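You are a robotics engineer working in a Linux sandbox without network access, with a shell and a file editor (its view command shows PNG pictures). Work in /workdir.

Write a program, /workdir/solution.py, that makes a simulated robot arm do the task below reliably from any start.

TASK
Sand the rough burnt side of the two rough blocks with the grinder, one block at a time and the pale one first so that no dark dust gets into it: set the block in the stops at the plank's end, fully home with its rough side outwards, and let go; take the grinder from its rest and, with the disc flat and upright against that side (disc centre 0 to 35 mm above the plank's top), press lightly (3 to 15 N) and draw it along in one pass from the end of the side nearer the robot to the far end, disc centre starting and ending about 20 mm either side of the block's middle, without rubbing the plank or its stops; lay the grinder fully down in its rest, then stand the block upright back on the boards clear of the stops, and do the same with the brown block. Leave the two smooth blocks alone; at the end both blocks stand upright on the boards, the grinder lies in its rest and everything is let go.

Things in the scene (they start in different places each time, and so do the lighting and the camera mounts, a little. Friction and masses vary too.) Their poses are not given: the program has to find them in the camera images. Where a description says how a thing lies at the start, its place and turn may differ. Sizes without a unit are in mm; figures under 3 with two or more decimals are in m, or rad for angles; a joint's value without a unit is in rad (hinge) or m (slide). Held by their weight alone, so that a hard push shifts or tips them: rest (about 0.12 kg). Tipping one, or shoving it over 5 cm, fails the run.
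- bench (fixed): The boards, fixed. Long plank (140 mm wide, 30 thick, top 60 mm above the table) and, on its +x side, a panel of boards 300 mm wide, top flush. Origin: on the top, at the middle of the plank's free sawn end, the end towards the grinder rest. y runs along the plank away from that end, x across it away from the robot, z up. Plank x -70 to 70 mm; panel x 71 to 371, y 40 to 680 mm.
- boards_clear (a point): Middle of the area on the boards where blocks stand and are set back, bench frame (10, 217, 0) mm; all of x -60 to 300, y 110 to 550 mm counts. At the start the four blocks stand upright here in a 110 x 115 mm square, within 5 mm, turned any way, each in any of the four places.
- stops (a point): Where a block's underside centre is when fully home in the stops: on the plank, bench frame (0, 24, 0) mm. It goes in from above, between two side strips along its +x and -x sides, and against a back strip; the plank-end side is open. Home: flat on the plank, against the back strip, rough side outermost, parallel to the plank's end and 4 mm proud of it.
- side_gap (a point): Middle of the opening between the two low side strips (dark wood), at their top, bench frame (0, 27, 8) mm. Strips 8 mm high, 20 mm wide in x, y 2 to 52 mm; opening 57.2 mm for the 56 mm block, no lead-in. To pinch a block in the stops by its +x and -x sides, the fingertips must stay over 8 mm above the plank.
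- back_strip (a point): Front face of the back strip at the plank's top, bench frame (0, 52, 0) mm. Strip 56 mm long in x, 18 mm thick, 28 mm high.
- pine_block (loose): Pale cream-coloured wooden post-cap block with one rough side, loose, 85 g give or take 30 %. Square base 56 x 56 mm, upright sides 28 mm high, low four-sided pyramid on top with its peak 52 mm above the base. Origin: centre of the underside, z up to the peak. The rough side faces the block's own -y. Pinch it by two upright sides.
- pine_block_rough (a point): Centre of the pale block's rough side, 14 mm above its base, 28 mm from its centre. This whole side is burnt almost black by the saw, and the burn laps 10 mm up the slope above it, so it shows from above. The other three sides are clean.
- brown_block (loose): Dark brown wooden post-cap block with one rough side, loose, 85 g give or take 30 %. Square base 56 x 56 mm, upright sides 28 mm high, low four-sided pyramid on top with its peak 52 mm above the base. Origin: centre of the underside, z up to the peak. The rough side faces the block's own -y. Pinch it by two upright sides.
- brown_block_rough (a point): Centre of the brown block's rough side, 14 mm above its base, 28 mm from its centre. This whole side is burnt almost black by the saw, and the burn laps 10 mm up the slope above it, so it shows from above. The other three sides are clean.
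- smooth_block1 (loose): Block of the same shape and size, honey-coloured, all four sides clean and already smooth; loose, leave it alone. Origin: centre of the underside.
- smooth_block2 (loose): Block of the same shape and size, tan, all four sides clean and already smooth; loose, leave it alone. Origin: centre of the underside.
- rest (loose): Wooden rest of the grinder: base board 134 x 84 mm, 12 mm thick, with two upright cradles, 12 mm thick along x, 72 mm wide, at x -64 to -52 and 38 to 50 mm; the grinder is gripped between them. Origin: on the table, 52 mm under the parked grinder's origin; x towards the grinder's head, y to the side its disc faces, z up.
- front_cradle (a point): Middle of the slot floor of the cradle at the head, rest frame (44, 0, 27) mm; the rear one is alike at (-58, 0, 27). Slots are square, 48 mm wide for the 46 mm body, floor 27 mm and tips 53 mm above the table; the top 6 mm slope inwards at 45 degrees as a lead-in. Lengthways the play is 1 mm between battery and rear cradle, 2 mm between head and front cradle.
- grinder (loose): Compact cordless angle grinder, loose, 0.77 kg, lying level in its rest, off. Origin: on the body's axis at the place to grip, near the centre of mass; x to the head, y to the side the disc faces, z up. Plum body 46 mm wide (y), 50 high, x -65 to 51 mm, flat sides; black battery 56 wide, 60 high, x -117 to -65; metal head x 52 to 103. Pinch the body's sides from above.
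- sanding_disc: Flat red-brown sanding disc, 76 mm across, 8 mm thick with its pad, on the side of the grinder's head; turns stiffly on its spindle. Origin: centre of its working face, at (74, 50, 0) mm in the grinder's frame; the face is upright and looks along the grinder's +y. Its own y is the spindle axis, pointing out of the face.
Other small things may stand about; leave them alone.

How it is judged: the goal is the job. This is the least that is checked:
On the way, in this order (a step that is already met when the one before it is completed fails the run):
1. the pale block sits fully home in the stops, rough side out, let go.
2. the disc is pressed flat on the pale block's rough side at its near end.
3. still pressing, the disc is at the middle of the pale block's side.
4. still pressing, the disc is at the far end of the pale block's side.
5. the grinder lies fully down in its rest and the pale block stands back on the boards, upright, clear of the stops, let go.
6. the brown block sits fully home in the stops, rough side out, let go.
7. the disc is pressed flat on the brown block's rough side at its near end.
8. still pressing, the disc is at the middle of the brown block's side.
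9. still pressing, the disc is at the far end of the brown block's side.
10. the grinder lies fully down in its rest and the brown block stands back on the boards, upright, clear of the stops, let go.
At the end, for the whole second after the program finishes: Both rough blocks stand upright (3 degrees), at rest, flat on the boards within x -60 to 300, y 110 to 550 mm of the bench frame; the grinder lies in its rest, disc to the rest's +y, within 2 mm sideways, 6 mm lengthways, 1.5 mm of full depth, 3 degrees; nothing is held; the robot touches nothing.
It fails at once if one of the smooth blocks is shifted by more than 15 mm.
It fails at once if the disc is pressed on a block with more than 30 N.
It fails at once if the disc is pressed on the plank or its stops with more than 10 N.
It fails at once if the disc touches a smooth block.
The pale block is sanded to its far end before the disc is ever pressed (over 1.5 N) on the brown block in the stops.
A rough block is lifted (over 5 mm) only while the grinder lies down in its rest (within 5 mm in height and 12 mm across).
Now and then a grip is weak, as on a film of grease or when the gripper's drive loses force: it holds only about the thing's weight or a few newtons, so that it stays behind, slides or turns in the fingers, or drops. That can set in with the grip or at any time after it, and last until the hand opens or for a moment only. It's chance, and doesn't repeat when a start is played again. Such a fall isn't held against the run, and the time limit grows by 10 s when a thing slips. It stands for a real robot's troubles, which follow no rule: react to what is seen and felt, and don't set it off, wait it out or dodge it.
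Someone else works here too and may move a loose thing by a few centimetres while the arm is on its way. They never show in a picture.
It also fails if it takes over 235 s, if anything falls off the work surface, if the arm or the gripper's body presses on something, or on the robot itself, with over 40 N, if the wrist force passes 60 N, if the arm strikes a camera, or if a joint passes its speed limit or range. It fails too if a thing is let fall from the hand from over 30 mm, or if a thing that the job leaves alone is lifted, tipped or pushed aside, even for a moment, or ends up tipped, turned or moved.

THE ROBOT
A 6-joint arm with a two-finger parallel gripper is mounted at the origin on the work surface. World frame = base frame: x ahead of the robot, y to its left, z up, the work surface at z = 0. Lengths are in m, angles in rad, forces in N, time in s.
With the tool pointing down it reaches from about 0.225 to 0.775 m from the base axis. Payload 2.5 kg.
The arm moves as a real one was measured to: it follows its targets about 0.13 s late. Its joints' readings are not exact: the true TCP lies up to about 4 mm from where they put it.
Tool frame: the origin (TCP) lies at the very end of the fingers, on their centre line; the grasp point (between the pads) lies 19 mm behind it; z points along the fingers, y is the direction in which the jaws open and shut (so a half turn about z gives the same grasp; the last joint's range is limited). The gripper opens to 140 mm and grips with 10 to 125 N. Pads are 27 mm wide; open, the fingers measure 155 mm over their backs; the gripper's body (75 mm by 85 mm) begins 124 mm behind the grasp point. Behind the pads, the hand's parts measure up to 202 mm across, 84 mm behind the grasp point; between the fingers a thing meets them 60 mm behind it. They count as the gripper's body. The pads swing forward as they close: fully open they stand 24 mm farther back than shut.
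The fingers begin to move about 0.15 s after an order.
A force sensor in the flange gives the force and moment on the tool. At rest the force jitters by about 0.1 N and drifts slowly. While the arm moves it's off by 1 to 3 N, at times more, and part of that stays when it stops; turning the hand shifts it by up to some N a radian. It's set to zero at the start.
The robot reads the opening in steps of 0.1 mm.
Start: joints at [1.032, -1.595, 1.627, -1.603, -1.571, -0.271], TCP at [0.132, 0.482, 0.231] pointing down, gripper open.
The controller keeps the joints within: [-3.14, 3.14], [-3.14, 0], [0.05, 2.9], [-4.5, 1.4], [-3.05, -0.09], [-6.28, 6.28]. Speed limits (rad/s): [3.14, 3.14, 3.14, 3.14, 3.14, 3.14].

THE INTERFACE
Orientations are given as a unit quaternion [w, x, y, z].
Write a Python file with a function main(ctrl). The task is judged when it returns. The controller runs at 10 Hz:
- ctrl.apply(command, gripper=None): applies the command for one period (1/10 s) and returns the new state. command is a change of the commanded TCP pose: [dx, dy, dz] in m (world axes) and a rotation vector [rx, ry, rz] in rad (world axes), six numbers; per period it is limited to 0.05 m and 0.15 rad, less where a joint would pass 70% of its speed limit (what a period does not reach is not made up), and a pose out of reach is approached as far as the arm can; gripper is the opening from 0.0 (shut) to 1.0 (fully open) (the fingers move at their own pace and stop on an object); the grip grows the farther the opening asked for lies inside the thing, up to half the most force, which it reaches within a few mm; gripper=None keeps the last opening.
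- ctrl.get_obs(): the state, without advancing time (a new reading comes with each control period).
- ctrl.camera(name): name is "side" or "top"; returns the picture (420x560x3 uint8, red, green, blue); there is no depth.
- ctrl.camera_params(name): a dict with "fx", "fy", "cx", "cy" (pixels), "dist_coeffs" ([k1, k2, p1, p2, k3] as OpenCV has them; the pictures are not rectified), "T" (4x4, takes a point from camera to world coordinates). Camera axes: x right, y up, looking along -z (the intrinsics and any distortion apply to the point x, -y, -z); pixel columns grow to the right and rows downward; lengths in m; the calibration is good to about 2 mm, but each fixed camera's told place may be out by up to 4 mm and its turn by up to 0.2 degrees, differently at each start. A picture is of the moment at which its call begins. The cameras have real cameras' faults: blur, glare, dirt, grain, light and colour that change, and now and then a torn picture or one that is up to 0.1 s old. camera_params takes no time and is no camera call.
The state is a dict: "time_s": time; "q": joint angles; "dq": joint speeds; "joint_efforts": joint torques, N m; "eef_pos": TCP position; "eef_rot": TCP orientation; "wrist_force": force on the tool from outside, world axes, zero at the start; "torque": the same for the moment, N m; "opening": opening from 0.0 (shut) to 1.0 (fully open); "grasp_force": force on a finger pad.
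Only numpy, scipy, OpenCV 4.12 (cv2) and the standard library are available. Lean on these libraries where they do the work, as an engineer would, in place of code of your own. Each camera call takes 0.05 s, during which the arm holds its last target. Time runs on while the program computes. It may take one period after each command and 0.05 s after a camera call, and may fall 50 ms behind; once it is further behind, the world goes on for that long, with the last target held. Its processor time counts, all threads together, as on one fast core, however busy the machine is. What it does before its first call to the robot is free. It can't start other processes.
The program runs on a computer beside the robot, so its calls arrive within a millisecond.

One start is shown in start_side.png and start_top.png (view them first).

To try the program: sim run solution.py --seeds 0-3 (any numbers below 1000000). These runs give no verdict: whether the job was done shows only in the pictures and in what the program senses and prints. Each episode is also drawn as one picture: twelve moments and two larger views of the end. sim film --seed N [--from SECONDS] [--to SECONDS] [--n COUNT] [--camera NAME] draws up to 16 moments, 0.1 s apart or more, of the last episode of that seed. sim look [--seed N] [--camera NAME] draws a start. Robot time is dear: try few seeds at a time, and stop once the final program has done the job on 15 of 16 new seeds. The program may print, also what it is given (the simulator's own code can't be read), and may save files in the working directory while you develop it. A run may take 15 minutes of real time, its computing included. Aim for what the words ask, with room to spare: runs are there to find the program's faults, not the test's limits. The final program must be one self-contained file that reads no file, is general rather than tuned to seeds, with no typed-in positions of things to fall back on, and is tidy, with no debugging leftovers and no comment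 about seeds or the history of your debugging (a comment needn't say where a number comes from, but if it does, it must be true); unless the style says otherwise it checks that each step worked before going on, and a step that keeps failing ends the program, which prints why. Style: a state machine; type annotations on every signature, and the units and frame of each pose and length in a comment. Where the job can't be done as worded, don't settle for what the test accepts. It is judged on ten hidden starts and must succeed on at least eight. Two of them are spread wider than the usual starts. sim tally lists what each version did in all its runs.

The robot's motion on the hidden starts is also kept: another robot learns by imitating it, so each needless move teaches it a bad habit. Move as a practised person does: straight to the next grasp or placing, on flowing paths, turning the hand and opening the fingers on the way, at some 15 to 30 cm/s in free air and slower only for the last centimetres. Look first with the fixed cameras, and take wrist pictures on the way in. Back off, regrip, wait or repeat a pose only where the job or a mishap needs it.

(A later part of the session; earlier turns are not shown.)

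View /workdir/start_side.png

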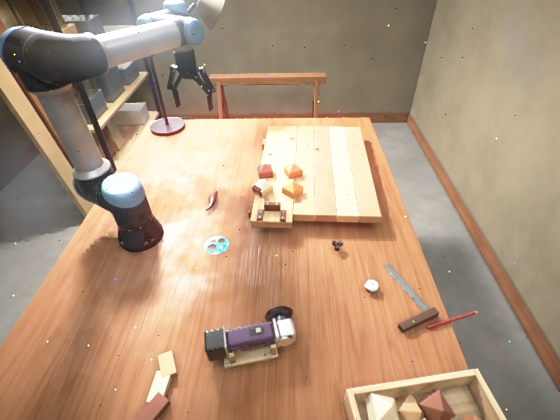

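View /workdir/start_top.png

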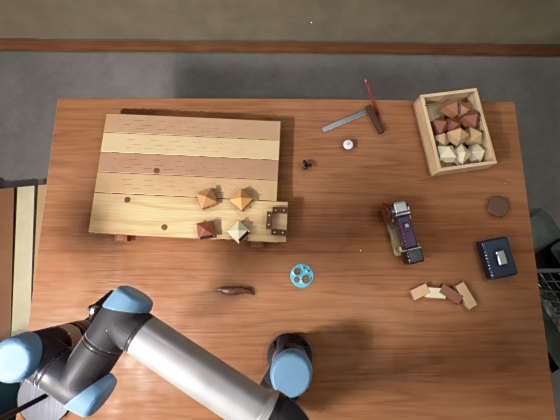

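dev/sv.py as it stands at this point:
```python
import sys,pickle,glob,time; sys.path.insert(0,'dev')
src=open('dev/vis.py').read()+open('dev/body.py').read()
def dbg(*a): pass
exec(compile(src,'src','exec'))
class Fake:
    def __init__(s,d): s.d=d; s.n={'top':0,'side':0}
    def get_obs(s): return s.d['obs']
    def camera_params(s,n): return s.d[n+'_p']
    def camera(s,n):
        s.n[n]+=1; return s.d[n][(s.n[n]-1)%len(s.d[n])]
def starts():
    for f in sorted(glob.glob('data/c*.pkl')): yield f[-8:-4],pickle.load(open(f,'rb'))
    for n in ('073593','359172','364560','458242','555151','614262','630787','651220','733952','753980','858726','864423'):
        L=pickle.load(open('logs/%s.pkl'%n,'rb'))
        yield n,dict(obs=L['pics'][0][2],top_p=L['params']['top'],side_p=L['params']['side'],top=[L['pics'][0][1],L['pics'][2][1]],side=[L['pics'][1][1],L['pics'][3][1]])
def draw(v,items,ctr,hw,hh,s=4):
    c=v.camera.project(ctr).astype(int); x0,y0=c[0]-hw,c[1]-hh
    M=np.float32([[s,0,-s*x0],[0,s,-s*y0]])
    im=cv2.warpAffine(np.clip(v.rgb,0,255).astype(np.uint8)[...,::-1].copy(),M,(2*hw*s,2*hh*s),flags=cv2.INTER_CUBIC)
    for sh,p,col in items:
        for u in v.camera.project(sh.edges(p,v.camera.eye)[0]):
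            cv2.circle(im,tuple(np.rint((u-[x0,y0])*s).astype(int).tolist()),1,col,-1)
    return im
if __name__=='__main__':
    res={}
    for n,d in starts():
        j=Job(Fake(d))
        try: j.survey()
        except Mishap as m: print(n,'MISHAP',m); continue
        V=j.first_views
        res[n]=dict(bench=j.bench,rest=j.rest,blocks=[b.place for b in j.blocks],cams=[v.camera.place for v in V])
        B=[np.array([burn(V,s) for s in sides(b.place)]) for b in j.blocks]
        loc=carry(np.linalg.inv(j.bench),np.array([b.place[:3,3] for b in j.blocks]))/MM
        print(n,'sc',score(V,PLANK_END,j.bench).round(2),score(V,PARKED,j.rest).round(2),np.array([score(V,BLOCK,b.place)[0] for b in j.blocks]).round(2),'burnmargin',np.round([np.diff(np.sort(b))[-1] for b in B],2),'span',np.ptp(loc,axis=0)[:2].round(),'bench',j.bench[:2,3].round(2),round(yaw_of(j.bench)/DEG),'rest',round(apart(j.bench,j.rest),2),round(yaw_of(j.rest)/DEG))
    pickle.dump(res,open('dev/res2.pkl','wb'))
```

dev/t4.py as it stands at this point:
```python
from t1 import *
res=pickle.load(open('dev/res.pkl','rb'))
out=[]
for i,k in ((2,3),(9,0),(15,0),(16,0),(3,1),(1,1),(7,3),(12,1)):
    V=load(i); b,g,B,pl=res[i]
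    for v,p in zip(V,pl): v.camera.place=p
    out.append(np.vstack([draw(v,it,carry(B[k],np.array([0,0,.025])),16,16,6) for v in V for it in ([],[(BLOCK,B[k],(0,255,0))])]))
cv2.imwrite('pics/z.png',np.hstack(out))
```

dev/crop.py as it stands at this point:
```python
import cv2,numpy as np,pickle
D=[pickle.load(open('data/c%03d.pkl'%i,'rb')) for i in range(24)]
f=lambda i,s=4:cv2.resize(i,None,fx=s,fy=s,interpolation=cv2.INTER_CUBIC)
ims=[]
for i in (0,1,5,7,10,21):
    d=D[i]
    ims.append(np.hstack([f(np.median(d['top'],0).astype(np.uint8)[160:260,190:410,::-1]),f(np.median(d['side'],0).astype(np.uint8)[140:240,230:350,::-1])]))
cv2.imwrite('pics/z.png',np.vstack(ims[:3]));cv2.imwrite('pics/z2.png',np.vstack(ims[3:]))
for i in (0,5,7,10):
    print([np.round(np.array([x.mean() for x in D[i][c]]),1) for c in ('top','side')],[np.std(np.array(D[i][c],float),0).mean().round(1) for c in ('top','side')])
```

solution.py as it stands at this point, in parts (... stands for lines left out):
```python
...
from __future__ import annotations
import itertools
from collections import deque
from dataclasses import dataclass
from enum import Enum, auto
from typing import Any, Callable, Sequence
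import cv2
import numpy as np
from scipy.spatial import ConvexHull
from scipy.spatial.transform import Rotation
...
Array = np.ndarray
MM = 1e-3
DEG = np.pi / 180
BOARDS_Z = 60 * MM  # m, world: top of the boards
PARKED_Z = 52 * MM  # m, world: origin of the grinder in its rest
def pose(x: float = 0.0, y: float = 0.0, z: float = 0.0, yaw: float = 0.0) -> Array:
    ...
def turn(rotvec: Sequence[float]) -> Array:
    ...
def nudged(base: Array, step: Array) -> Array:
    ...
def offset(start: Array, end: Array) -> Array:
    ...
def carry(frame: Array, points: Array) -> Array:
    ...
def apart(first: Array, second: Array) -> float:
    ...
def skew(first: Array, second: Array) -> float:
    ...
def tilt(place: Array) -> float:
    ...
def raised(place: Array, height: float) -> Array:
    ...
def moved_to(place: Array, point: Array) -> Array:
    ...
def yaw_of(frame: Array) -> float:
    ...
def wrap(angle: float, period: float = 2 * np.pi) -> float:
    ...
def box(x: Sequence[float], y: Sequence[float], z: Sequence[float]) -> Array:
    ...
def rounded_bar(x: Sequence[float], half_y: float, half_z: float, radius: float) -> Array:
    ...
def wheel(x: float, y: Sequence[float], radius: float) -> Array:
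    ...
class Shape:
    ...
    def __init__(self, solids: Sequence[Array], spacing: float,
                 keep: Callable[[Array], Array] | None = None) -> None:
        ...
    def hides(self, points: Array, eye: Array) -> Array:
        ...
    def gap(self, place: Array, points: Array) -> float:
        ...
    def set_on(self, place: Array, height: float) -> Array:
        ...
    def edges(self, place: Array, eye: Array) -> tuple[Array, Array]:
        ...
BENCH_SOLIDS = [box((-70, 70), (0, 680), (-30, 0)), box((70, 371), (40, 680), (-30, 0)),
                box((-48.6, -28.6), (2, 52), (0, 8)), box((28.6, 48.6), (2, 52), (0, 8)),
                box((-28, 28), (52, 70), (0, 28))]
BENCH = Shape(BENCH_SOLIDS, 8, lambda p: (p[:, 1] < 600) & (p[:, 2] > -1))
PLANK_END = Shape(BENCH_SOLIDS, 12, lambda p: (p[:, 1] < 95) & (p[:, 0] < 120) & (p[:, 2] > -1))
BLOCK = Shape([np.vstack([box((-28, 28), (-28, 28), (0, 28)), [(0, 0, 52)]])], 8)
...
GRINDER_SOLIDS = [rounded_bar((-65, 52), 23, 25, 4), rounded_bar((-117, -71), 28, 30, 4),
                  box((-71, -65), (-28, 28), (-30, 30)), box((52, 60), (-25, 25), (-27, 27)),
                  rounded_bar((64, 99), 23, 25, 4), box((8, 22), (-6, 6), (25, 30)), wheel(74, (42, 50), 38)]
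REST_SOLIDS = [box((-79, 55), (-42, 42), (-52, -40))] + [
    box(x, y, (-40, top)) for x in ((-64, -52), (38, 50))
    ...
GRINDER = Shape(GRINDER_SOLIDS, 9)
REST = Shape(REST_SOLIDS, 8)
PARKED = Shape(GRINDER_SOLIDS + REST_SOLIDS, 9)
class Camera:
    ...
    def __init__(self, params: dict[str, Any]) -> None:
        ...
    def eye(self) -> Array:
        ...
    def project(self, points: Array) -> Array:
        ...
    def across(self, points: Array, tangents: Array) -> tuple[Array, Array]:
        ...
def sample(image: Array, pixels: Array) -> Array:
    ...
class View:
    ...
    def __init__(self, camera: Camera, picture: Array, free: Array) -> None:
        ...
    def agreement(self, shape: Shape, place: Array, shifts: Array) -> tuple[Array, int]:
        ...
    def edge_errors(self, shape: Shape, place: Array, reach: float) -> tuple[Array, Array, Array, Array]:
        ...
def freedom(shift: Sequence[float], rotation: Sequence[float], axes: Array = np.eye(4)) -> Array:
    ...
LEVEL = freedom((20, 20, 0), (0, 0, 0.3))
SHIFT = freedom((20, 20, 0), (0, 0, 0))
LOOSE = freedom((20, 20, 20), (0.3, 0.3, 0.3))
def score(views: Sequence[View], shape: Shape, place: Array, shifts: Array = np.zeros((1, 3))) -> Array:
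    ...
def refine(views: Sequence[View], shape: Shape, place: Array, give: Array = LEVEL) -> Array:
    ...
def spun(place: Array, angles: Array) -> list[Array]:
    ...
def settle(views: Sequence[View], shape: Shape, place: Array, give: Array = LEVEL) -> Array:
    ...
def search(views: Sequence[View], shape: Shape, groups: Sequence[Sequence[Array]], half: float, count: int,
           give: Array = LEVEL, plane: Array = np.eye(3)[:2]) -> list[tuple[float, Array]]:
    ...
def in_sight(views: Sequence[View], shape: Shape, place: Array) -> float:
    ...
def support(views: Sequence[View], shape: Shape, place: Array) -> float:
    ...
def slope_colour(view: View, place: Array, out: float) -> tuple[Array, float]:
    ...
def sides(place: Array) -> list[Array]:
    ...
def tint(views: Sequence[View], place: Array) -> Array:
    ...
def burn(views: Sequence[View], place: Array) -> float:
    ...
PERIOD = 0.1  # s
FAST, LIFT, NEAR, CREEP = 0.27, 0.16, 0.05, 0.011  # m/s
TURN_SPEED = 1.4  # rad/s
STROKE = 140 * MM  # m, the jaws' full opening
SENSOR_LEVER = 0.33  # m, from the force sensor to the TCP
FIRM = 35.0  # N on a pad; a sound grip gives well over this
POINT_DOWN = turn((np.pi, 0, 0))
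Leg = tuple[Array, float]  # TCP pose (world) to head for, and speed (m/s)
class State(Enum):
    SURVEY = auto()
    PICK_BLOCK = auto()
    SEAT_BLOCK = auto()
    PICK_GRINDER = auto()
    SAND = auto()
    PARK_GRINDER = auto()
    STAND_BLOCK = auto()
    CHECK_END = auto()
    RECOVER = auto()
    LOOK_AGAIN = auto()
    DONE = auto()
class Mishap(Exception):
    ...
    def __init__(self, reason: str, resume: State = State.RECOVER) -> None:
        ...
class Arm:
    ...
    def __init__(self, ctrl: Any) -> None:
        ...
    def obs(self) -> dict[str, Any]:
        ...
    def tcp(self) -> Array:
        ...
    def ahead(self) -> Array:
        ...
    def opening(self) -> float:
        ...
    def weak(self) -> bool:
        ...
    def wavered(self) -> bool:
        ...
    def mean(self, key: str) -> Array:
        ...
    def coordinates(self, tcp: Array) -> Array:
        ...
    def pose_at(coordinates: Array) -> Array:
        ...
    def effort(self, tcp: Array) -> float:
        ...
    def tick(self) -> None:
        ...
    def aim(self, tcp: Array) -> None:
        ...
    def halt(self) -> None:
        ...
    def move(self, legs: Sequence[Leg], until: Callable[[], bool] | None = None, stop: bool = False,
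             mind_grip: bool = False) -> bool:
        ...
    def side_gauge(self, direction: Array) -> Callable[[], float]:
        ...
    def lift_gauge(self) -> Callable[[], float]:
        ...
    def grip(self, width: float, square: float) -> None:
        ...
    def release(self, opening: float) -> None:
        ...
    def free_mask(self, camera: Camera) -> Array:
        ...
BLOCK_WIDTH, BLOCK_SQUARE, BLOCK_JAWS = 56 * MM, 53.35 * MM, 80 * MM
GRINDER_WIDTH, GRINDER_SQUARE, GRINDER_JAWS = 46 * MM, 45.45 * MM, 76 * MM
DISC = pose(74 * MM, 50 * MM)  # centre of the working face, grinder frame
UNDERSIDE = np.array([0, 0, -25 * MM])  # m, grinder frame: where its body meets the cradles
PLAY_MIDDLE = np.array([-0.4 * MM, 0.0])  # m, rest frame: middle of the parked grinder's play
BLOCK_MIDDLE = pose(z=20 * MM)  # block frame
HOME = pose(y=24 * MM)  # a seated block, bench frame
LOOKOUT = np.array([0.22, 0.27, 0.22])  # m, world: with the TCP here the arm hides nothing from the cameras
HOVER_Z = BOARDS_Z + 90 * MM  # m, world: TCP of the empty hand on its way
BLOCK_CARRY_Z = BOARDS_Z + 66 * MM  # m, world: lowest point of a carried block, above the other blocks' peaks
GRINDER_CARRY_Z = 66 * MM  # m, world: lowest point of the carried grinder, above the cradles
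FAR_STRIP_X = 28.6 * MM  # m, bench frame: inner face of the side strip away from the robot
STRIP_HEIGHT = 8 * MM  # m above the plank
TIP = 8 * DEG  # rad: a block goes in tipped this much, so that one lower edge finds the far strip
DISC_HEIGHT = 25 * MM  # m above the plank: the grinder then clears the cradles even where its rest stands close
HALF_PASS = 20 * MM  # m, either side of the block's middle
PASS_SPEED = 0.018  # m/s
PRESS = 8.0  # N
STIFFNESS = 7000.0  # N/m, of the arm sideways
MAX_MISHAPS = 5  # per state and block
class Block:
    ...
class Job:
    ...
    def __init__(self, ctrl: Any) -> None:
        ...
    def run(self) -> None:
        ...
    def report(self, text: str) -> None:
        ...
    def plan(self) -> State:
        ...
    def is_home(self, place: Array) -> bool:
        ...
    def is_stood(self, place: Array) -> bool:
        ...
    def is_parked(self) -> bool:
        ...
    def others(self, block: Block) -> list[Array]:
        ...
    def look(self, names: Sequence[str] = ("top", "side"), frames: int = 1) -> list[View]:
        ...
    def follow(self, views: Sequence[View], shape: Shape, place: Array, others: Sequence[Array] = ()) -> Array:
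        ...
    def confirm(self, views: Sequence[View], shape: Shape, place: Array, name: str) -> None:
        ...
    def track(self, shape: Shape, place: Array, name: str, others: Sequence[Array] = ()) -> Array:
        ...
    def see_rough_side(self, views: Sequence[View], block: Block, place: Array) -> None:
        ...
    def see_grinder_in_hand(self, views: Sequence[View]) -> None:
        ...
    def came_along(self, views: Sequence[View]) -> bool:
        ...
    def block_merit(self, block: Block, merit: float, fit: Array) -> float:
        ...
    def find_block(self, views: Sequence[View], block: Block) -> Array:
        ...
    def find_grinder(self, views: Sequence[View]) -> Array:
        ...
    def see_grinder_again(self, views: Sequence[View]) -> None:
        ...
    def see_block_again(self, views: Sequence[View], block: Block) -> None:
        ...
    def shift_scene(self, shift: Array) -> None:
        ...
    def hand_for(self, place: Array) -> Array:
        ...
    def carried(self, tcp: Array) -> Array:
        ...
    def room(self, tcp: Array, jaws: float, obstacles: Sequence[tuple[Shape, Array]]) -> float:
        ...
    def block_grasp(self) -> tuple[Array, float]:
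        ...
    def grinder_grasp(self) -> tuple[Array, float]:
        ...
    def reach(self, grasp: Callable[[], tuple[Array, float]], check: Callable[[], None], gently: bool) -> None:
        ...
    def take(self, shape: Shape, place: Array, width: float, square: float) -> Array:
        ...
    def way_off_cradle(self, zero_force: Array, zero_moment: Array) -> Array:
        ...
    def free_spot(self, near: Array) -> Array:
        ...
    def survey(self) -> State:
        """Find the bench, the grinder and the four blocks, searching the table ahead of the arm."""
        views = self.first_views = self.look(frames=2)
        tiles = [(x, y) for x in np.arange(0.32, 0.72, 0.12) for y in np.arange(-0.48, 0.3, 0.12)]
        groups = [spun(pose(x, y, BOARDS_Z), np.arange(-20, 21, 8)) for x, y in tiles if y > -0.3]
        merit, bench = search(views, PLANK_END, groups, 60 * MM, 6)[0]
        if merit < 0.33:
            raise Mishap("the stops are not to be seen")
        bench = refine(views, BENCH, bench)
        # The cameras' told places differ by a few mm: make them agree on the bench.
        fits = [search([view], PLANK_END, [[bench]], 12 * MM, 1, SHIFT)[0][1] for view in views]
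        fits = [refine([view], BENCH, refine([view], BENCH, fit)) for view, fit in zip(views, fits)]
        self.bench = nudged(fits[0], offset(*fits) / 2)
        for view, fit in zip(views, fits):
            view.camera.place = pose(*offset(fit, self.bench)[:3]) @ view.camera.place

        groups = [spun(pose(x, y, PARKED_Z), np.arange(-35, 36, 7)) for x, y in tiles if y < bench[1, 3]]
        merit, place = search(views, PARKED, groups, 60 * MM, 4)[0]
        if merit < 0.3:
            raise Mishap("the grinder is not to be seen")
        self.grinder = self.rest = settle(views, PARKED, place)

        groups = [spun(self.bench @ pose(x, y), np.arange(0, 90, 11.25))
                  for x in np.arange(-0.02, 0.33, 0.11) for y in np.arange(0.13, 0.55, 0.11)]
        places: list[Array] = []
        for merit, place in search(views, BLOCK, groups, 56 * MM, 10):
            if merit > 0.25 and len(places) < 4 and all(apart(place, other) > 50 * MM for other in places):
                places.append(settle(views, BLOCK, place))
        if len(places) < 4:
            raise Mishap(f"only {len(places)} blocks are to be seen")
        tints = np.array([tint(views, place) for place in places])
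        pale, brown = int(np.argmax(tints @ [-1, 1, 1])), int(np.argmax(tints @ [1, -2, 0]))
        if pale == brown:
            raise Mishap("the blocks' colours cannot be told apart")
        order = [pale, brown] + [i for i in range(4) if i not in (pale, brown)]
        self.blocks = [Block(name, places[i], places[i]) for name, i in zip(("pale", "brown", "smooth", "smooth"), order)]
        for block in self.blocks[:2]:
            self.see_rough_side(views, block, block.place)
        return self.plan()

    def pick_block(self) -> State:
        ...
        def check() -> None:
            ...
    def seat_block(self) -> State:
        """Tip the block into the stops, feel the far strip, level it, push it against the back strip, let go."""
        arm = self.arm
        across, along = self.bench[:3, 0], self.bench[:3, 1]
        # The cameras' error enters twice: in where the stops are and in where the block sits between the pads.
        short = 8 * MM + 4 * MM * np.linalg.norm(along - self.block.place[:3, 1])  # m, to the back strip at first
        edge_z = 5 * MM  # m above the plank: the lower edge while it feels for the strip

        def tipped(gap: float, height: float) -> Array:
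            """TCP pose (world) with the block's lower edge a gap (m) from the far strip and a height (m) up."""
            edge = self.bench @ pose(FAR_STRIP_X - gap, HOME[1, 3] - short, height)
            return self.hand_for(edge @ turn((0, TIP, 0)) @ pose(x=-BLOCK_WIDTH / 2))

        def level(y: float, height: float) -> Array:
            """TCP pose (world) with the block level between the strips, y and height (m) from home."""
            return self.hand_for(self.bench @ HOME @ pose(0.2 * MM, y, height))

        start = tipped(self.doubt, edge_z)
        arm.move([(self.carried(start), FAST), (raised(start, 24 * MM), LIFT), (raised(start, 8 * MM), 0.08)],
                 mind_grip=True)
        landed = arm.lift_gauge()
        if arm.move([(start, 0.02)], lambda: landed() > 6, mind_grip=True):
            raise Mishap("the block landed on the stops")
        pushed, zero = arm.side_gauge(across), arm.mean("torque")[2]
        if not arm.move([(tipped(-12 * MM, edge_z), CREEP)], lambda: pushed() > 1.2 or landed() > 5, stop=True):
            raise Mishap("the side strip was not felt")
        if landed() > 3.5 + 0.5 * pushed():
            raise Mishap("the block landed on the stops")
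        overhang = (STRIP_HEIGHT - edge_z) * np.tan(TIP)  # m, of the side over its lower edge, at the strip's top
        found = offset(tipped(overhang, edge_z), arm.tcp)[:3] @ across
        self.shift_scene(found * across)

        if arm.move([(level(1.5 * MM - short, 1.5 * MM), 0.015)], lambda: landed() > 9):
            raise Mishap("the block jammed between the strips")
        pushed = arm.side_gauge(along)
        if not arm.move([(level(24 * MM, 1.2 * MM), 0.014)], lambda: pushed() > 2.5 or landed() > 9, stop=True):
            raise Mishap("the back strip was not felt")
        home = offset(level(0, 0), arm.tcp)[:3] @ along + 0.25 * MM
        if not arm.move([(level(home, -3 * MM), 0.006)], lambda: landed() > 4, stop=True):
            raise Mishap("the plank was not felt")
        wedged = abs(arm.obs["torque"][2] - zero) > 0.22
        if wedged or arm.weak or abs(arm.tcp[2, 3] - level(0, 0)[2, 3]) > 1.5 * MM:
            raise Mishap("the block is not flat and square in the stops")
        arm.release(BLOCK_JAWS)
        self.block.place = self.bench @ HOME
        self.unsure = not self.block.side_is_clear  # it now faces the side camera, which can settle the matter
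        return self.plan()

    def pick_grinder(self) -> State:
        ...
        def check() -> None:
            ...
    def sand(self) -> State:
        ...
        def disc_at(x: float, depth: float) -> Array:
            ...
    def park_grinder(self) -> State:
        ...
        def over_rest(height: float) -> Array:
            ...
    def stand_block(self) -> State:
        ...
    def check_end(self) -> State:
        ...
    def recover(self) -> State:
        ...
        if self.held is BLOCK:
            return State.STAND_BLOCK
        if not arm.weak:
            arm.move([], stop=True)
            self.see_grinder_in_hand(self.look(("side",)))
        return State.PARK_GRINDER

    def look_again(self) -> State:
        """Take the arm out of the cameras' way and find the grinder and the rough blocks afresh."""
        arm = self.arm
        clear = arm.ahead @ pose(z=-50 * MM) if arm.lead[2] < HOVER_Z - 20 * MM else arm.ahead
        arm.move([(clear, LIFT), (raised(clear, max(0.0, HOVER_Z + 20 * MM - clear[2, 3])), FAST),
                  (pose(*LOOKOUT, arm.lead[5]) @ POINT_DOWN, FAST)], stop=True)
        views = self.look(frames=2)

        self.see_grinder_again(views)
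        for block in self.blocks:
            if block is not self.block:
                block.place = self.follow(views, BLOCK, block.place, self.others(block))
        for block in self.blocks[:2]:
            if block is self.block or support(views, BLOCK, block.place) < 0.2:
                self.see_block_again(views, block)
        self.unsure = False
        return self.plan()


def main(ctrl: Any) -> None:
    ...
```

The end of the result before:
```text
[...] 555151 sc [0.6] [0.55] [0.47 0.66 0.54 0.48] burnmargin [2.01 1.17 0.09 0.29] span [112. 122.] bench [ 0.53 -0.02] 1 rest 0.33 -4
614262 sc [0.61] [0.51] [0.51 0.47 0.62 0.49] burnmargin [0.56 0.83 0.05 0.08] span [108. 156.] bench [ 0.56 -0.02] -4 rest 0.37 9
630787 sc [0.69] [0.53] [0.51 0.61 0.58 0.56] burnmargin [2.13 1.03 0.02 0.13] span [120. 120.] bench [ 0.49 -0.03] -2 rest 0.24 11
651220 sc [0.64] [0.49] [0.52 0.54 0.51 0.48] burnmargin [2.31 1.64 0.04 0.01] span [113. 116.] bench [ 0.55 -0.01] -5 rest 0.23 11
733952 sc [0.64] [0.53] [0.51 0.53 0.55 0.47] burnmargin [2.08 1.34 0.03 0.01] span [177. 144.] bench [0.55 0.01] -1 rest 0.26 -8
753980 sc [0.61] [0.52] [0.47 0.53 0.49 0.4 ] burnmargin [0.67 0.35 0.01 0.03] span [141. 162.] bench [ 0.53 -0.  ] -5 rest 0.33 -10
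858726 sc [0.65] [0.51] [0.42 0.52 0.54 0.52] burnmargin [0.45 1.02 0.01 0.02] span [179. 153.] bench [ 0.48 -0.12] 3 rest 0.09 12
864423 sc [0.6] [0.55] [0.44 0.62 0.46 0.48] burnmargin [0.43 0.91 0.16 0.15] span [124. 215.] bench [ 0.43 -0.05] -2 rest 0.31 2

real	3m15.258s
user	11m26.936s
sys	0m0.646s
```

```bash
cd /workdir && cat > dev/sv2.py <<'E'
from sv import *
res=pickle.load(open('dev/res2.pkl','rb'))
def views(n,d):
    j=Job(Fake(d)); V=j.look(frames=2)
    for v,c in zip(V,res[n]['cams']): v.camera.place=c
    return V
def strip(n,V,blocks,h=15,s=4):
    rows=[]
    for v in V:
        row=[]
        for b in blocks:
            ctr=carry(b,np.array([0,0,.024])); im=draw(v,[],ctr,h,h,s)
            if len(row)<2:
                u=(v.camera.project(carry(b,np.array([0,-.052,.028])))-v.camera.project(ctr).astype(int)+h)*s
                cv2.circle(im,tuple(u.astype(int).tolist()),3,(0,255,0),-1)
            row.append(im)
        rows.append(np.hstack(row))
    im=np.vstack(rows); cv2.putText(im,n,(2,12),0,.45,(255,0,0)); im[-3:]=0; im[:,-3:]=0; return im
def sheet(T,n,f):
    while len(T)%n: T.append(T[0]*0)
    cv2.imwrite(f,np.vstack([np.hstack(T[i:i+n]) for i in range(0,len(T),n)]))
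if __name__=='__main__':
    T=[strip(n,views(n,d),res[n]['blocks'],15,3) for n,d in starts() if n not in('614262','753980','858726') and not (n[0]=='c' and int(n[1:])<24)]
    sheet(T[:35],5,'pics/z.png'); sheet(T[35:],5,'pics/z2.png')
E
export OMP_NUM_THREADS=1 OPENBLAS_NUM_THREADS=1; python3 dev/sv2.py
```

View /workdir/pics/z.png

View /workdir/pics/z2.png

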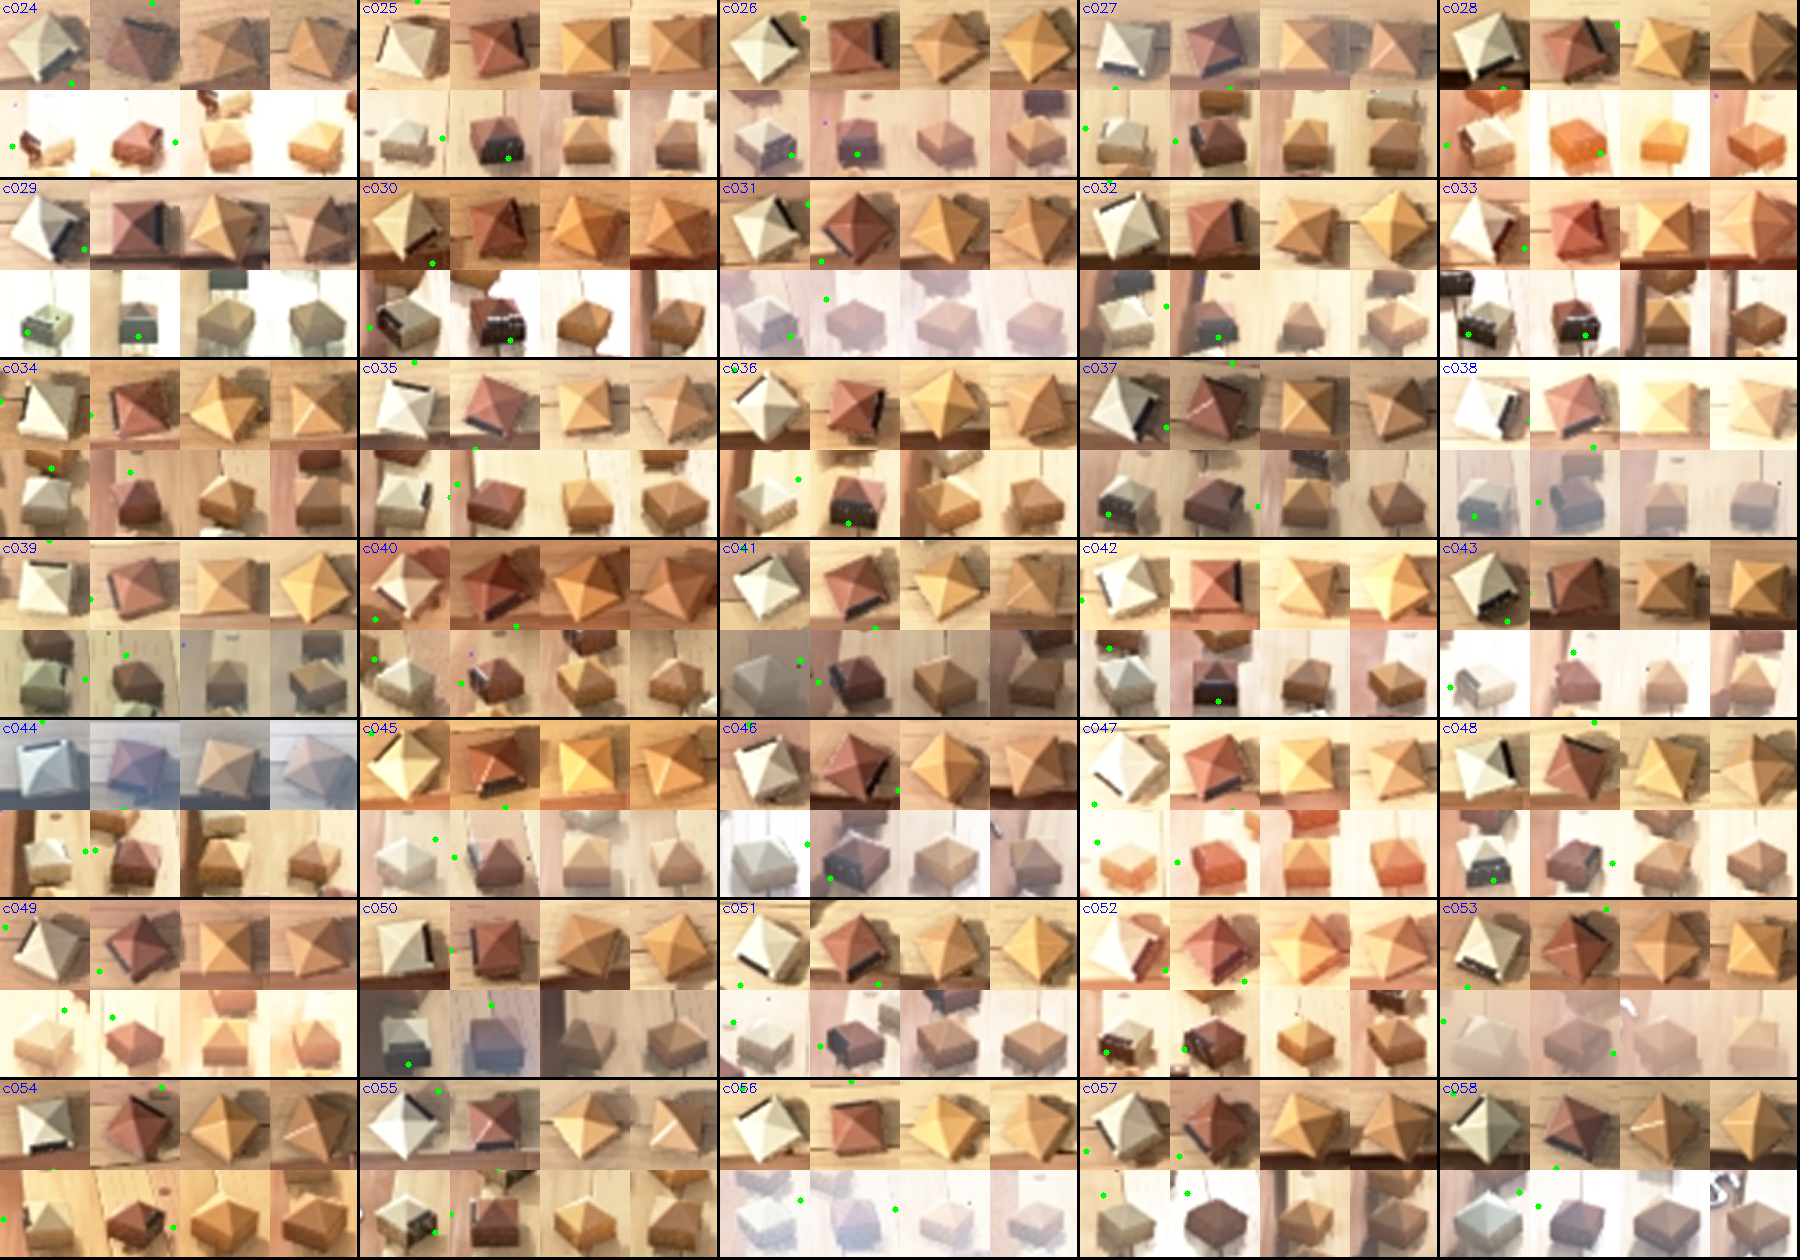

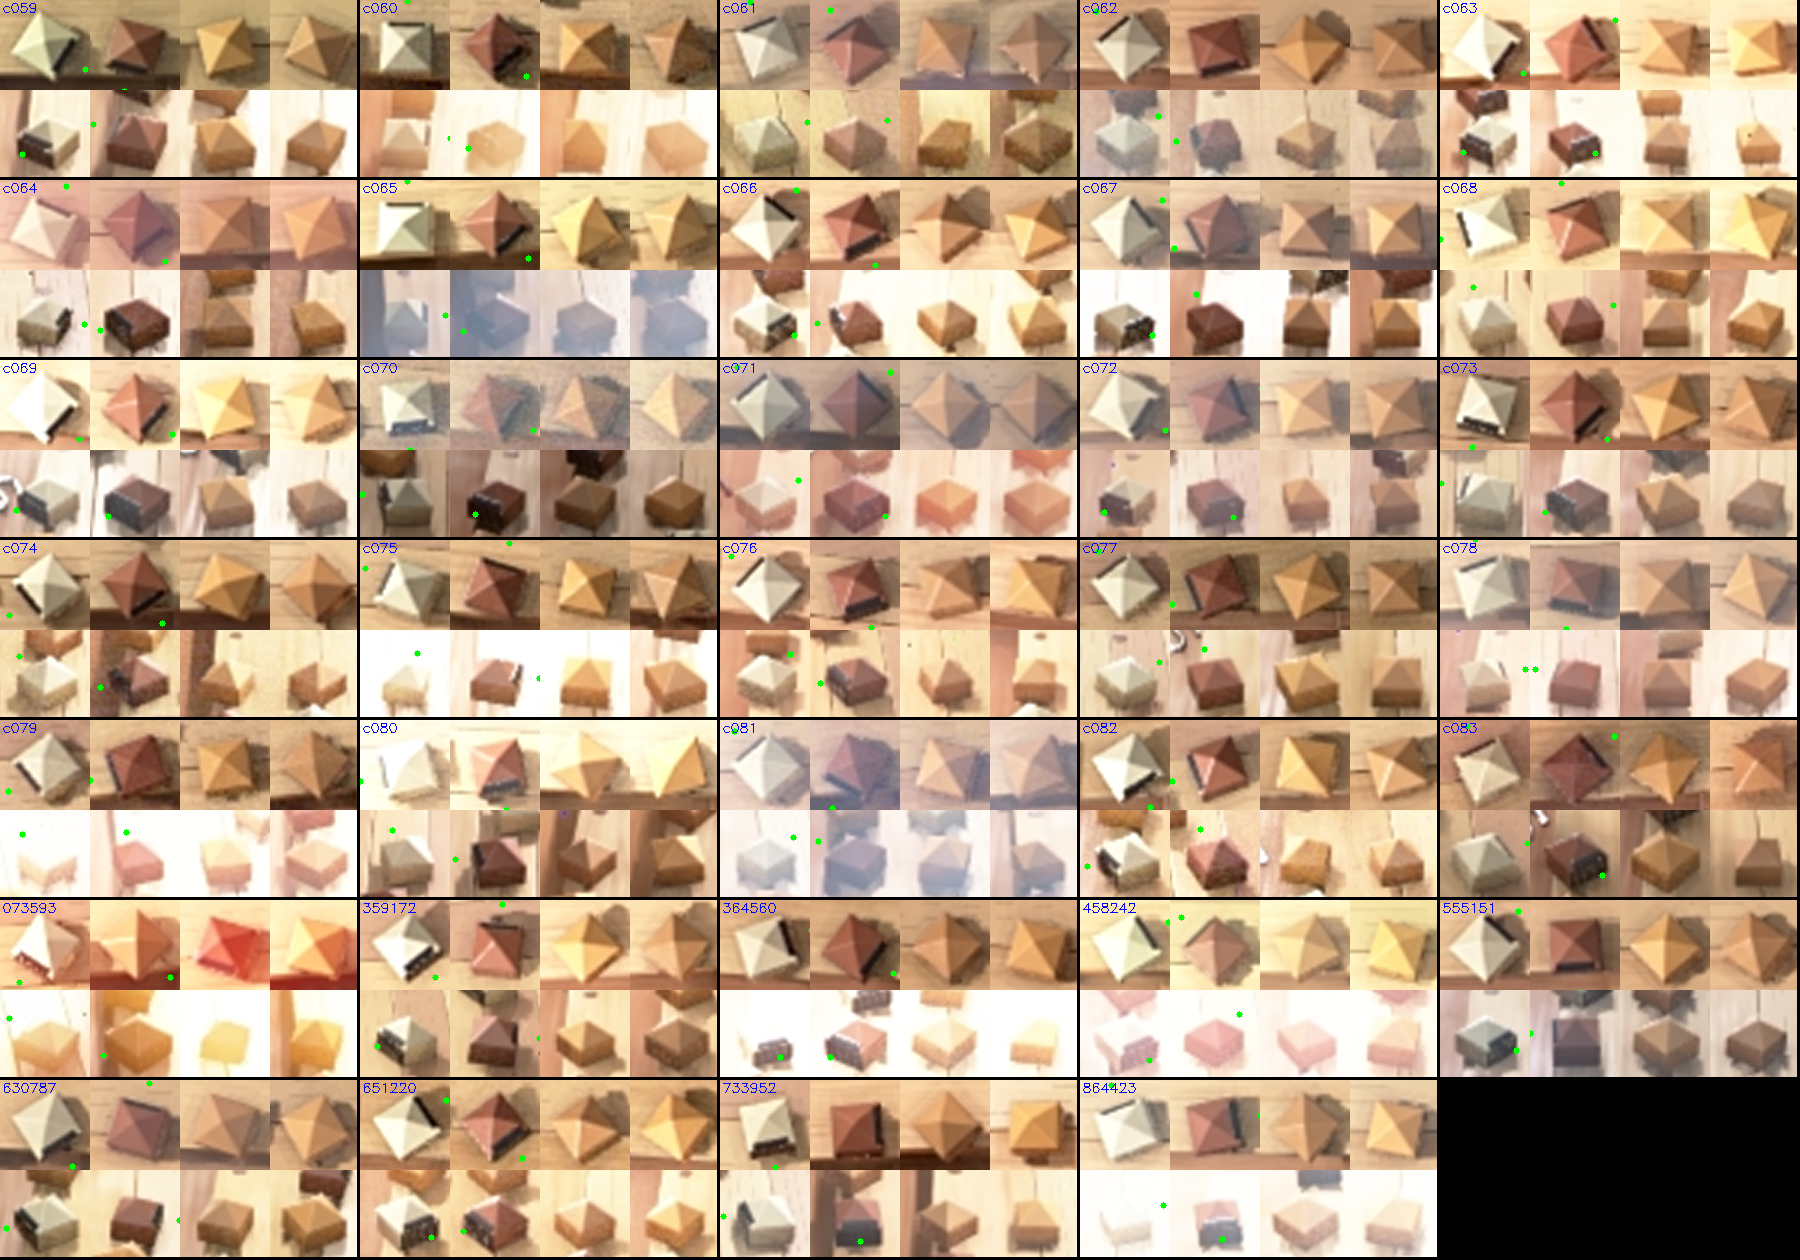

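```bash
cd /workdir && export OMP_NUM_THREADS=1 OPENBLAS_NUM_THREADS=1; cat > dev/sv3.py <<'E'
from sv2 import *
F={}
for n,d in starts():
    if n in('614262','753980','858726'): continue
    V=views(n,d); B=list(res[n]['blocks'])
    if n=='073593':
        B=[B[0],B[2],B[1],B[3]]
    F[n]=dict(t=np.array([[tint([v],b) for b in B] for v in V]),
      burn=np.array([[[burn([v],s) for s in sides(b)] for b in B] for v in V]),
      col=np.array([[[[slope_colour(v,s,o)[0] for o in (13,24,26,28,30,42)] for s in sides(b)] for b in B] for v in V]),
      seen=np.array([[[slope_colour(v,s,24)[1] for s in sides(b)] for b in B] for v in V]),
      behind=np.array([[[carry(np.linalg.inv(s),v.camera.eye)[1]>0 for s in sides(b)] for b in B] for v in V]))
pickle.dump(F,open('dev/F.pkl','wb'))
E
python3 dev/sv3.py; python3 - <<'E'
import pickle,numpy as np
F=pickle.load(open('dev/F.pkl','rb')); N=list(F)
f=F['073593']; print(np.exp(f['t']).round()); print(f['burn'].round(2))
def rep(name,m):
    o=np.argsort(m)[:5]; print(name,'med',np.median(m).round(2),[(N[i],round(m[i],2)) for i in o])
t=np.array([F[n]['t'] for n in N])
for w in ([1,-2,0],[1,-1,0],[0,-1,0],[.5,-1,0],[1,-2,.5]):
  for vw in ([.5,.5],[1,0],[0,1],[.75,.25]):
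    s=np.einsum('nvbc,c,v->nb',t,w,vw); rep('brown %s %s'%(w,vw),s[:,1]-s[:,2:].max(1))
for w in ([-1,1,1],[0,0,1],[-1,0,1]):
  for vw in ([.5,.5],[1,0],[0,1],[.75,.25]):
    s=np.einsum('nvbc,c,v->nb',t,w,vw); rep('pale %s %s'%(w,vw),s[:,0]-s[:,1:].max(1))
# burn by channel
for ch in ([1,0,0],[0,1,0],[0,0,1],[.5,.5,0],[1/3]*3):
  for vw in ([1,1],[1,0]):
    M=[];S=[]
    for n in N:
        f=F[n]; c=np.log(f['col'])@ch
        con=c[...,0]-c[...,1]
        con=np.where(f['behind'],np.maximum(con,np.minimum(c[...,0],c[...,5])-c[...,2:5].min(-1)),con)
        b=np.einsum('vbs,v->bs',con*f['seen'],vw)
        if n=='073593': b[1]=np.roll(b[1],-np.argmax(f['burn'][0,1]))
        M.append((b[:2,0]-b[:2,1:].max(1)).min()); S.append(b[1].max()-b[2:].max())
    rep('side %s %s'%(ch,vw),np.array(M)); rep('    id',np.array(S))
E
```

```text
[[[238. 216. 194.]
  [234. 119.  92.]
  [222. 159. 109.]
  [246. 190. 123.]]

 [[247. 221. 167.]
  [250. 229. 159.]
  [217. 149.  85.]
  [249. 209. 124.]]]
[[[ 0.48 -0.    0.22  0.01]
  [ 0.05  0.01  0.23 -0.  ]
  [ 0.07  0.03  0.    0.  ]
  [ 0.02  0.   -0.    0.03]]

 [[ 0.   -0.01 -0.01  0.  ]
  [ 0.01  0.   -0.01  0.  ]
  [ 0.06  0.    0.    0.  ]
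  [ 0.01  0.   -0.    0.01]]]
brown [1, -2, 0] [0.5, 0.5] med 0.45 [('073593', np.float64(-0.04)), ('c061', np.float64(0.05)), ('c010', np.float64(0.1)), ('c072', np.float64(0.16)), ('c058', np.float64(0.18))]
brown [1, -2, 0] [1, 0] med 0.57 [('c010', np.float64(0.04)), ('c000', np.float64(0.1)), ('c044', np.float64(0.13)), ('c070', np.float64(0.15)), ('c072', np.float64(0.2))]
brown [1, -2, 0] [0, 1] med 0.35 [('073593', np.float64(-0.72)), ('c061', np.float64(-0.12)), ('c060', np.float64(-0.06)), ('c056', np.float64(0.02)), ('359172', np.float64(0.05))]
brown [1, -2, 0] [0.75, 0.25] med 0.51 [('c010', np.float64(0.07)), ('c061', np.float64(0.14)), ('c072', np.float64(0.18)), ('c000', np.float64(0.22)), ('c044', np.float64(0.24))]
brown [1, -1, 0] [0.5, 0.5] med 0.13 [('c081', np.float64(0.0)), ('c072', np.float64(0.01)), ('073593', np.float64(0.03)), ('c061', np.float64(0.03)), ('c058', np.float64(0.04))]
brown [1, -1, 0] [1, 0] med 0.17 [('c044', np.float64(-0.06)), ('c000', np.float64(-0.03)), ('c024', np.float64(0.01)), ('c010', np.float64(0.01)), ('c072', np.float64(0.01))]
brown [1, -1, 0] [0, 1] med 0.09 [('073593', np.float64(-0.29)), ('c065', np.float64(-0.07)), ('c050', np.float64(-0.06)), ('c081', np.float64(-0.05)), ('c012', np.float64(-0.03))]
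brown [1, -1, 0] [0.75, 0.25] med 0.15 [('c044', np.float64(-0.0)), ('c072', np.float64(0.01)), ('c081', np.float64(0.02)), ('c000', np.float64(0.03)), ('c010', np.float64(0.03))]
brown [0, -1, 0] [0.5, 0.5] med 0.31 [('073593', np.float64(-0.07)), ('c061', np.float64(0.01)), ('c010', np.float64(0.05)), ('c058', np.float64(0.14)), ('c072', np.float64(0.14))]
brown [0, -1, 0] [1, 0] med 0.38 [('c010', np.float64(0.03)), ('c000', np.float64(0.12)), ('c070', np.float64(0.13)), ('c061', np.float64(0.13)), ('c018', np.float64(0.15))]
brown [0, -1, 0] [0, 1] med 0.27 [('073593', np.float64(-0.43)), ('c061', np.float64(-0.11)), ('c060', np.float64(-0.03)), ('c056', np.float64(0.04)), ('359172', np.float64(0.05))]
brown [0, -1, 0] [0.75, 0.25] med 0.35 [('c010', np.float64(0.04)), ('c061', np.float64(0.07)), ('073593', np.float64(0.11)), ('c072', np.float64(0.16)), ('c058', np.float64(0.18))]
brown [0.5, -1, 0] [0.5, 0.5] med 0.22 [('073593', np.float64(-0.02)), ('c061', np.float64(0.03)), ('c010', np.float64(0.05)), ('c072', np.float64(0.08)), ('c058', np.float64(0.09))]
brown [0.5, -1, 0] [1, 0] med 0.28 [('c010', np.float64(0.02)), ('c000', np.float64(0.05)), ('c044', np.float64(0.06)), ('c070', np.float64(0.07)), ('c072', np.float64(0.1))]
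brown [0.5, -1, 0] [0, 1] med 0.18 [('073593', np.float64(-0.36)), ('c061', np.float64(-0.06)), ('c060', np.float64(-0.03)), ('c056', np.float64(0.01)), ('359172', np.float64(0.02))]
brown [0.5, -1, 0] [0.75, 0.25] med 0.26 [('c010', np.float64(0.03)), ('c061', np.float64(0.07)), ('c072', np.float64(0.09)), ('c000', np.float64(0.11)), ('c044', np.float64(0.12))]
brown [1, -2, 0.5] [0.5, 0.5] med 0.35 [('073593', np.float64(0.08)), ('c010', np.float64(0.09)), ('c061', np.float64(0.12)), ('c060', np.float64(0.18)), ('c081', np.float64(0.19))]
brown [1, -2, 0.5] [1, 0] med 0.44 [('c010', np.float64(0.06)), ('c070', np.float64(0.14)), ('c000', np.float64(0.14)), ('c044', np.float64(0.18)), ('c024', np.float64(0.2))]
brown [1, -2, 0.5] [0, 1] med 0.29 [('073593', np.float64(-0.4)), ('c060', np.float64(-0.01)), ('c061', np.float64(0.02)), ('c056', np.float64(0.05)), ('c065', np.float64(0.07))]
brown [1, -2, 0.5] [0.75, 0.25] med 0.39 [('c010', np.float64(0.08)), ('c061', np.float64(0.17)), ('c072', np.float64(0.21)), ('c070', np.float64(0.21)), ('c078', np.float64(0.21))]
pale [-1, 1, 1] [0.5, 0.5] med 0.61 [('c010', np.float64(0.1)), ('c038', np.float64(0.31)), ('c081', np.float64(0.31)), ('c021', np.float64(0.34)), ('c022', np.float64(0.35))]
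pale [-1, 1, 1] [1, 0] med 0.73 [('c010', np.float64(0.04)), ('c070', np.float64(0.3)), ('c044', np.float64(0.31)), ('c038', np.float64(0.35)), ('c081', np.float64(0.39))]
pale [-1, 1, 1] [0, 1] med 0.49 [('c065', np.float64(0.01)), ('073593', np.float64(0.02)), ('364560', np.float64(0.14)), ('c056', np.float64(0.14)), ('c010', np.float64(0.16))]
pale [-1, 1, 1] [0.75, 0.25] med 0.67 [('c010', np.float64(0.07)), ('c038', np.float64(0.33)), ('c044', np.float64(0.34)), ('c081', np.float64(0.38)), ('c021', np.float64(0.39))]
pale [0, 0, 1] [0.5, 0.5] med 0.44 [('c010', np.float64(0.05)), ('c081', np.float64(0.2)), ('c022', np.float64(0.21)), ('c038', np.float64(0.22)), ('c044', np.float64(0.24))]
pale [0, 0, 1] [1, 0] med 0.53 [('c010', np.float64(0.02)), ('c070', np.float64(0.19)), ('c044', np.float64(0.19)), ('c071', np.float64(0.24)), ('c081', np.float64(0.26))]
pale [0, 0, 1] [0, 1] med 0.33 [('c065', np.float64(0.02)), ('073593', np.float64(0.05)), ('c010', np.float64(0.08)), ('c056', np.float64(0.08)), ('c081', np.float64(0.09))]
pale [0, 0, 1] [0.75, 0.25] med 0.48 [('c010', np.float64(0.04)), ('c044', np.float64(0.22)), ('c022', np.float64(0.24)), ('c081', np.float64(0.25)), ('c038', np.float64(0.26))]
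pale [-1, 0, 1] [0.5, 0.5] med 0.36 [('c081', np.float64(0.0)), ('c010', np.float64(0.11)), ('c072', np.float64(0.11)), ('c044', np.float64(0.15)), ('c065', np.float64(0.19))]
pale [-1, 0, 1] [1, 0] med 0.47 [('c044', np.float64(0.0)), ('c010', np.float64(0.04)), ('c081', np.float64(0.05)), ('c071', np.float64(0.12)), ('c072', np.float64(0.13))]
pale [-1, 0, 1] [0, 1] med 0.26 [('c065', np.float64(-0.14)), ('c081', np.float64(-0.05)), ('c050', np.float64(-0.0)), ('c056', np.float64(0.0)), ('c012', np.float64(0.0))]
pale [-1, 0, 1] [0.75, 0.25] med 0.42 [('c081', np.float64(0.03)), ('c010', np.float64(0.07)), ('c044', np.float64(0.08)), ('c072', np.float64(0.12)), ('c071', np.float64(0.16))]
side [1, 0, 0] [1, 1] med 0.65 [('458242', np.float64(0.1)), ('c080', np.float64(0.12)), ('073593', np.float64(0.17)), ('c068', np.float64(0.2)), ('c009', np.float64(0.23))]
    id med 0.86 [('c009', np.float64(0.08)), ('c056', np.float64(0.09)), ('073593', np.float64(0.1)), ('c068', np.float64(0.13)), ('458242', np.float64(0.13))]
side [1, 0, 0] [1, 0] med 0.53 [('458242', np.float64(0.12)), ('c080', np.float64(0.15)), ('c000', np.float64(0.17)), ('073593', np.float64(0.18)), ('c010', np.float64(0.19))]
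    id med 0.6 [('c002', np.float64(0.04)), ('c071', np.float64(0.06)), ('c009', np.float64(0.08)), ('c070', np.float64(0.08)), ('c056', np.float64(0.1))]
side [0, 1, 0] [1, 1] med 0.58 [('458242', np.float64(0.05)), ('c080', np.float64(0.13)), ('c044', np.float64(0.18)), ('c061', np.float64(0.2)), ('c068', np.float64(0.21))]
    id med 0.69 [('c056', np.float64(-0.03)), ('c082', np.float64(0.0)), ('c009', np.float64(0.04)), ('458242', np.float64(0.05)), ('c068', np.float64(0.07))]
side [0, 1, 0] [1, 0] med 0.54 [('c010', np.float64(0.08)), ('458242', np.float64(0.1)), ('c000', np.float64(0.13)), ('c044', np.float64(0.15)), ('c071', np.float64(0.16))]
    id med 0.49 [('c070', np.float64(-0.05)), ('c056', np.float64(-0.01)), ('c071', np.float64(0.0)), ('c024', np.float64(0.03)), ('458242', np.float64(0.05))]
side [0, 0, 1] [1, 1] med 0.55 [('458242', np.float64(0.07)), ('c081', np.float64(0.08)), ('c070', np.float64(0.13)), ('c010', np.float64(0.13)), ('c044', np.float64(0.14))]
    id med 0.62 [('c082', np.float64(-0.04)), ('c070', np.float64(-0.03)), ('c010', np.float64(0.08)), ('c081', np.float64(0.1)), ('c044', np.float64(0.1))]
side [0, 0, 1] [1, 0] med 0.5 [('c010', np.float64(0.03)), ('c071', np.float64(0.06)), ('c044', np.float64(0.07)), ('c081', np.float64(0.08)), ('c000', np.float64(0.09))]
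    id med 0.49 [('c071', np.float64(0.0)), ('c070', np.float64(0.01)), ('c010', np.float64(0.03)), ('c044', np.float64(0.05)), ('c000', np.float64(0.05))]
side [0.5, 0.5, 0] [1, 1] med 0.63 [('458242', np.float64(0.08)), ('c080', np.float64(0.12)), ('c068', np.float64(0.2)), ('c056', np.float64(0.24)), ('c061', np.float64(0.24))]
    id med 0.79 [('c056', np.float64(0.01)), ('c009', np.float64(0.06)), ('c068', np.float64(0.08)), ('c082', np.float64(0.08)), ('458242', np.float64(0.09))]
side [0.5, 0.5, 0] [1, 0] med 0.56 [('458242', np.float64(0.12)), ('c010', np.float64(0.13)), ('c000', np.float64(0.15)), ('c080', np.float64(0.16)), ('c071', np.float64(0.22))]
    id med 0.55 [('c070', np.float64(0.01)), ('c056', np.float64(0.02)), ('c071', np.float64(0.03)), ('c024', np.float64(0.07)), ('c009', np.float64(0.08))]
side [0.3333333333333333, 0.3333333333333333, 0.3333333333333333] [1, 1] med 0.61 [('458242', np.float64(0.08)), ('c080', np.float64(0.14)), ('c068', np.float64(0.22)), ('c061', np.float64(0.22)), ('c081', np.float64(0.22))]
    id med 0.74 [('c056', np.float64(0.04)), ('c082', np.float64(0.04)), ('c009', np.float64(0.07)), ('458242', np.float64(0.11)), ('c068', np.float64(0.12))]
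side [0.3333333333333333, 0.3333333333333333, 0.3333333333333333] [1, 0] med 0.55 [('c010', np.float64(0.1)), ('458242', np.float64(0.11)), ('c000', np.float64(0.13)), ('c071', np.float64(0.17)), ('c080', np.float64(0.18))]
    id med 0.51 [('c070', np.float64(-0.0)), ('c071', np.float64(0.04)), ('c056', np.float64(0.06)), ('c000', np.float64(0.08)), ('c010', np.float64(0.1))]
```

```bash
cd /workdir && python3 - <<'E'
v=open('dev/vis.py').read(); b=open('dev/body.py').read()
old=v[v.index('def tint('):v.index('def burn(')]
v=v.replace(old,'''def tint(view: View, place: Array) -> Array:
    """Log colour of the clean wood of a block at a world pose."""
    colours, seen = zip(*(slope_colour(view, side, 13) for side in sides(place)))
    return np.log(np.average(colours, axis=0, weights=np.add(seen, 1e-6)))


''')
old=b[b.index("        tints = np.array([tint("):b.index("        self.blocks = [Block(name")]
b=b.replace(old,'''        # Glare can bleach the brown block, so its burn counts along with its colour; the top view counts most.
        tints = np.array([0.75 * tint(views[0], place) + 0.25 * tint(views[1], place) for place in places])
        burns = np.array([max(burn(views, side) for side in sides(place)) for place in places])
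        pale = int(np.argmax(tints @ [-1, 1, 1]))
        order = [pale] + [i for i in np.argsort(-(tints @ [1, -2, 0.5] + burns)) if i != pale]
''')
old=b[b.index("        # The cameras' error enters twice"):b.index("        edge_z = 5 * MM")]
b=b.replace(old,'''        # The cameras' error enters twice, in where the stops are and in where the block sits between the pads; the
        # two cancel as far as the block still has the heading with which it was seen.
        handled = apart(self.block.place, self.block.first_place) > 20 * MM
        turned = 2.0 if handled else np.linalg.norm(along - self.block.place[:3, 1])
        short = 8 * MM + self.doubt * turned  # m, from the block to the back strip at first
''')
open('dev/vis.py','w').write(v); open('dev/body.py','w').write(b)
E
python3 - <<'E'
import pickle,numpy as np
F=pickle.load(open('/workdir/dev/F.pkl','rb')); N=list(F); m=[]
for n in N:
    f=F[n]; s=(.75*f['t'][0]+.25*f['t'][1])@[1,-2,.5]+f['burn'].sum(0).max(1); m.append(s[1]-s[2:].max())
print(sorted(zip(np.round(m,2).tolist(),N))[:6])
E
grep -n "def look_again" -A12 dev/body.py
```

```text
[(0.38, 'c010'), (0.4, 'c061'), (0.41, '073593'), (0.48, '458242'), (0.6, 'c056'), (0.62, 'c016')]
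895:    def look_again(self) -> State:
896-        """Take the arm out of the cameras' way and find the grinder and the rough blocks afresh."""
897-        arm = self.arm
898-        clear = arm.ahead @ pose(z=-50 * MM) if arm.lead[2] < HOVER_Z - 20 * MM else arm.ahead
899-        arm.move([(clear, LIFT), (raised(clear, max(0.0, HOVER_Z + 20 * MM - clear[2, 3])), FAST),
900-                  (pose(*LOOKOUT, arm.lead[5]) @ POINT_DOWN, FAST)], stop=True)
901-        views = self.look(frames=2)
902-
903-        self.see_grinder_again(views)
904-        for block in self.blocks:
905-            if block is not self.block:
906-                block.place = self.follow(views, BLOCK, block.place, self.others(block))
907-        for block in self.blocks[:2]:
```

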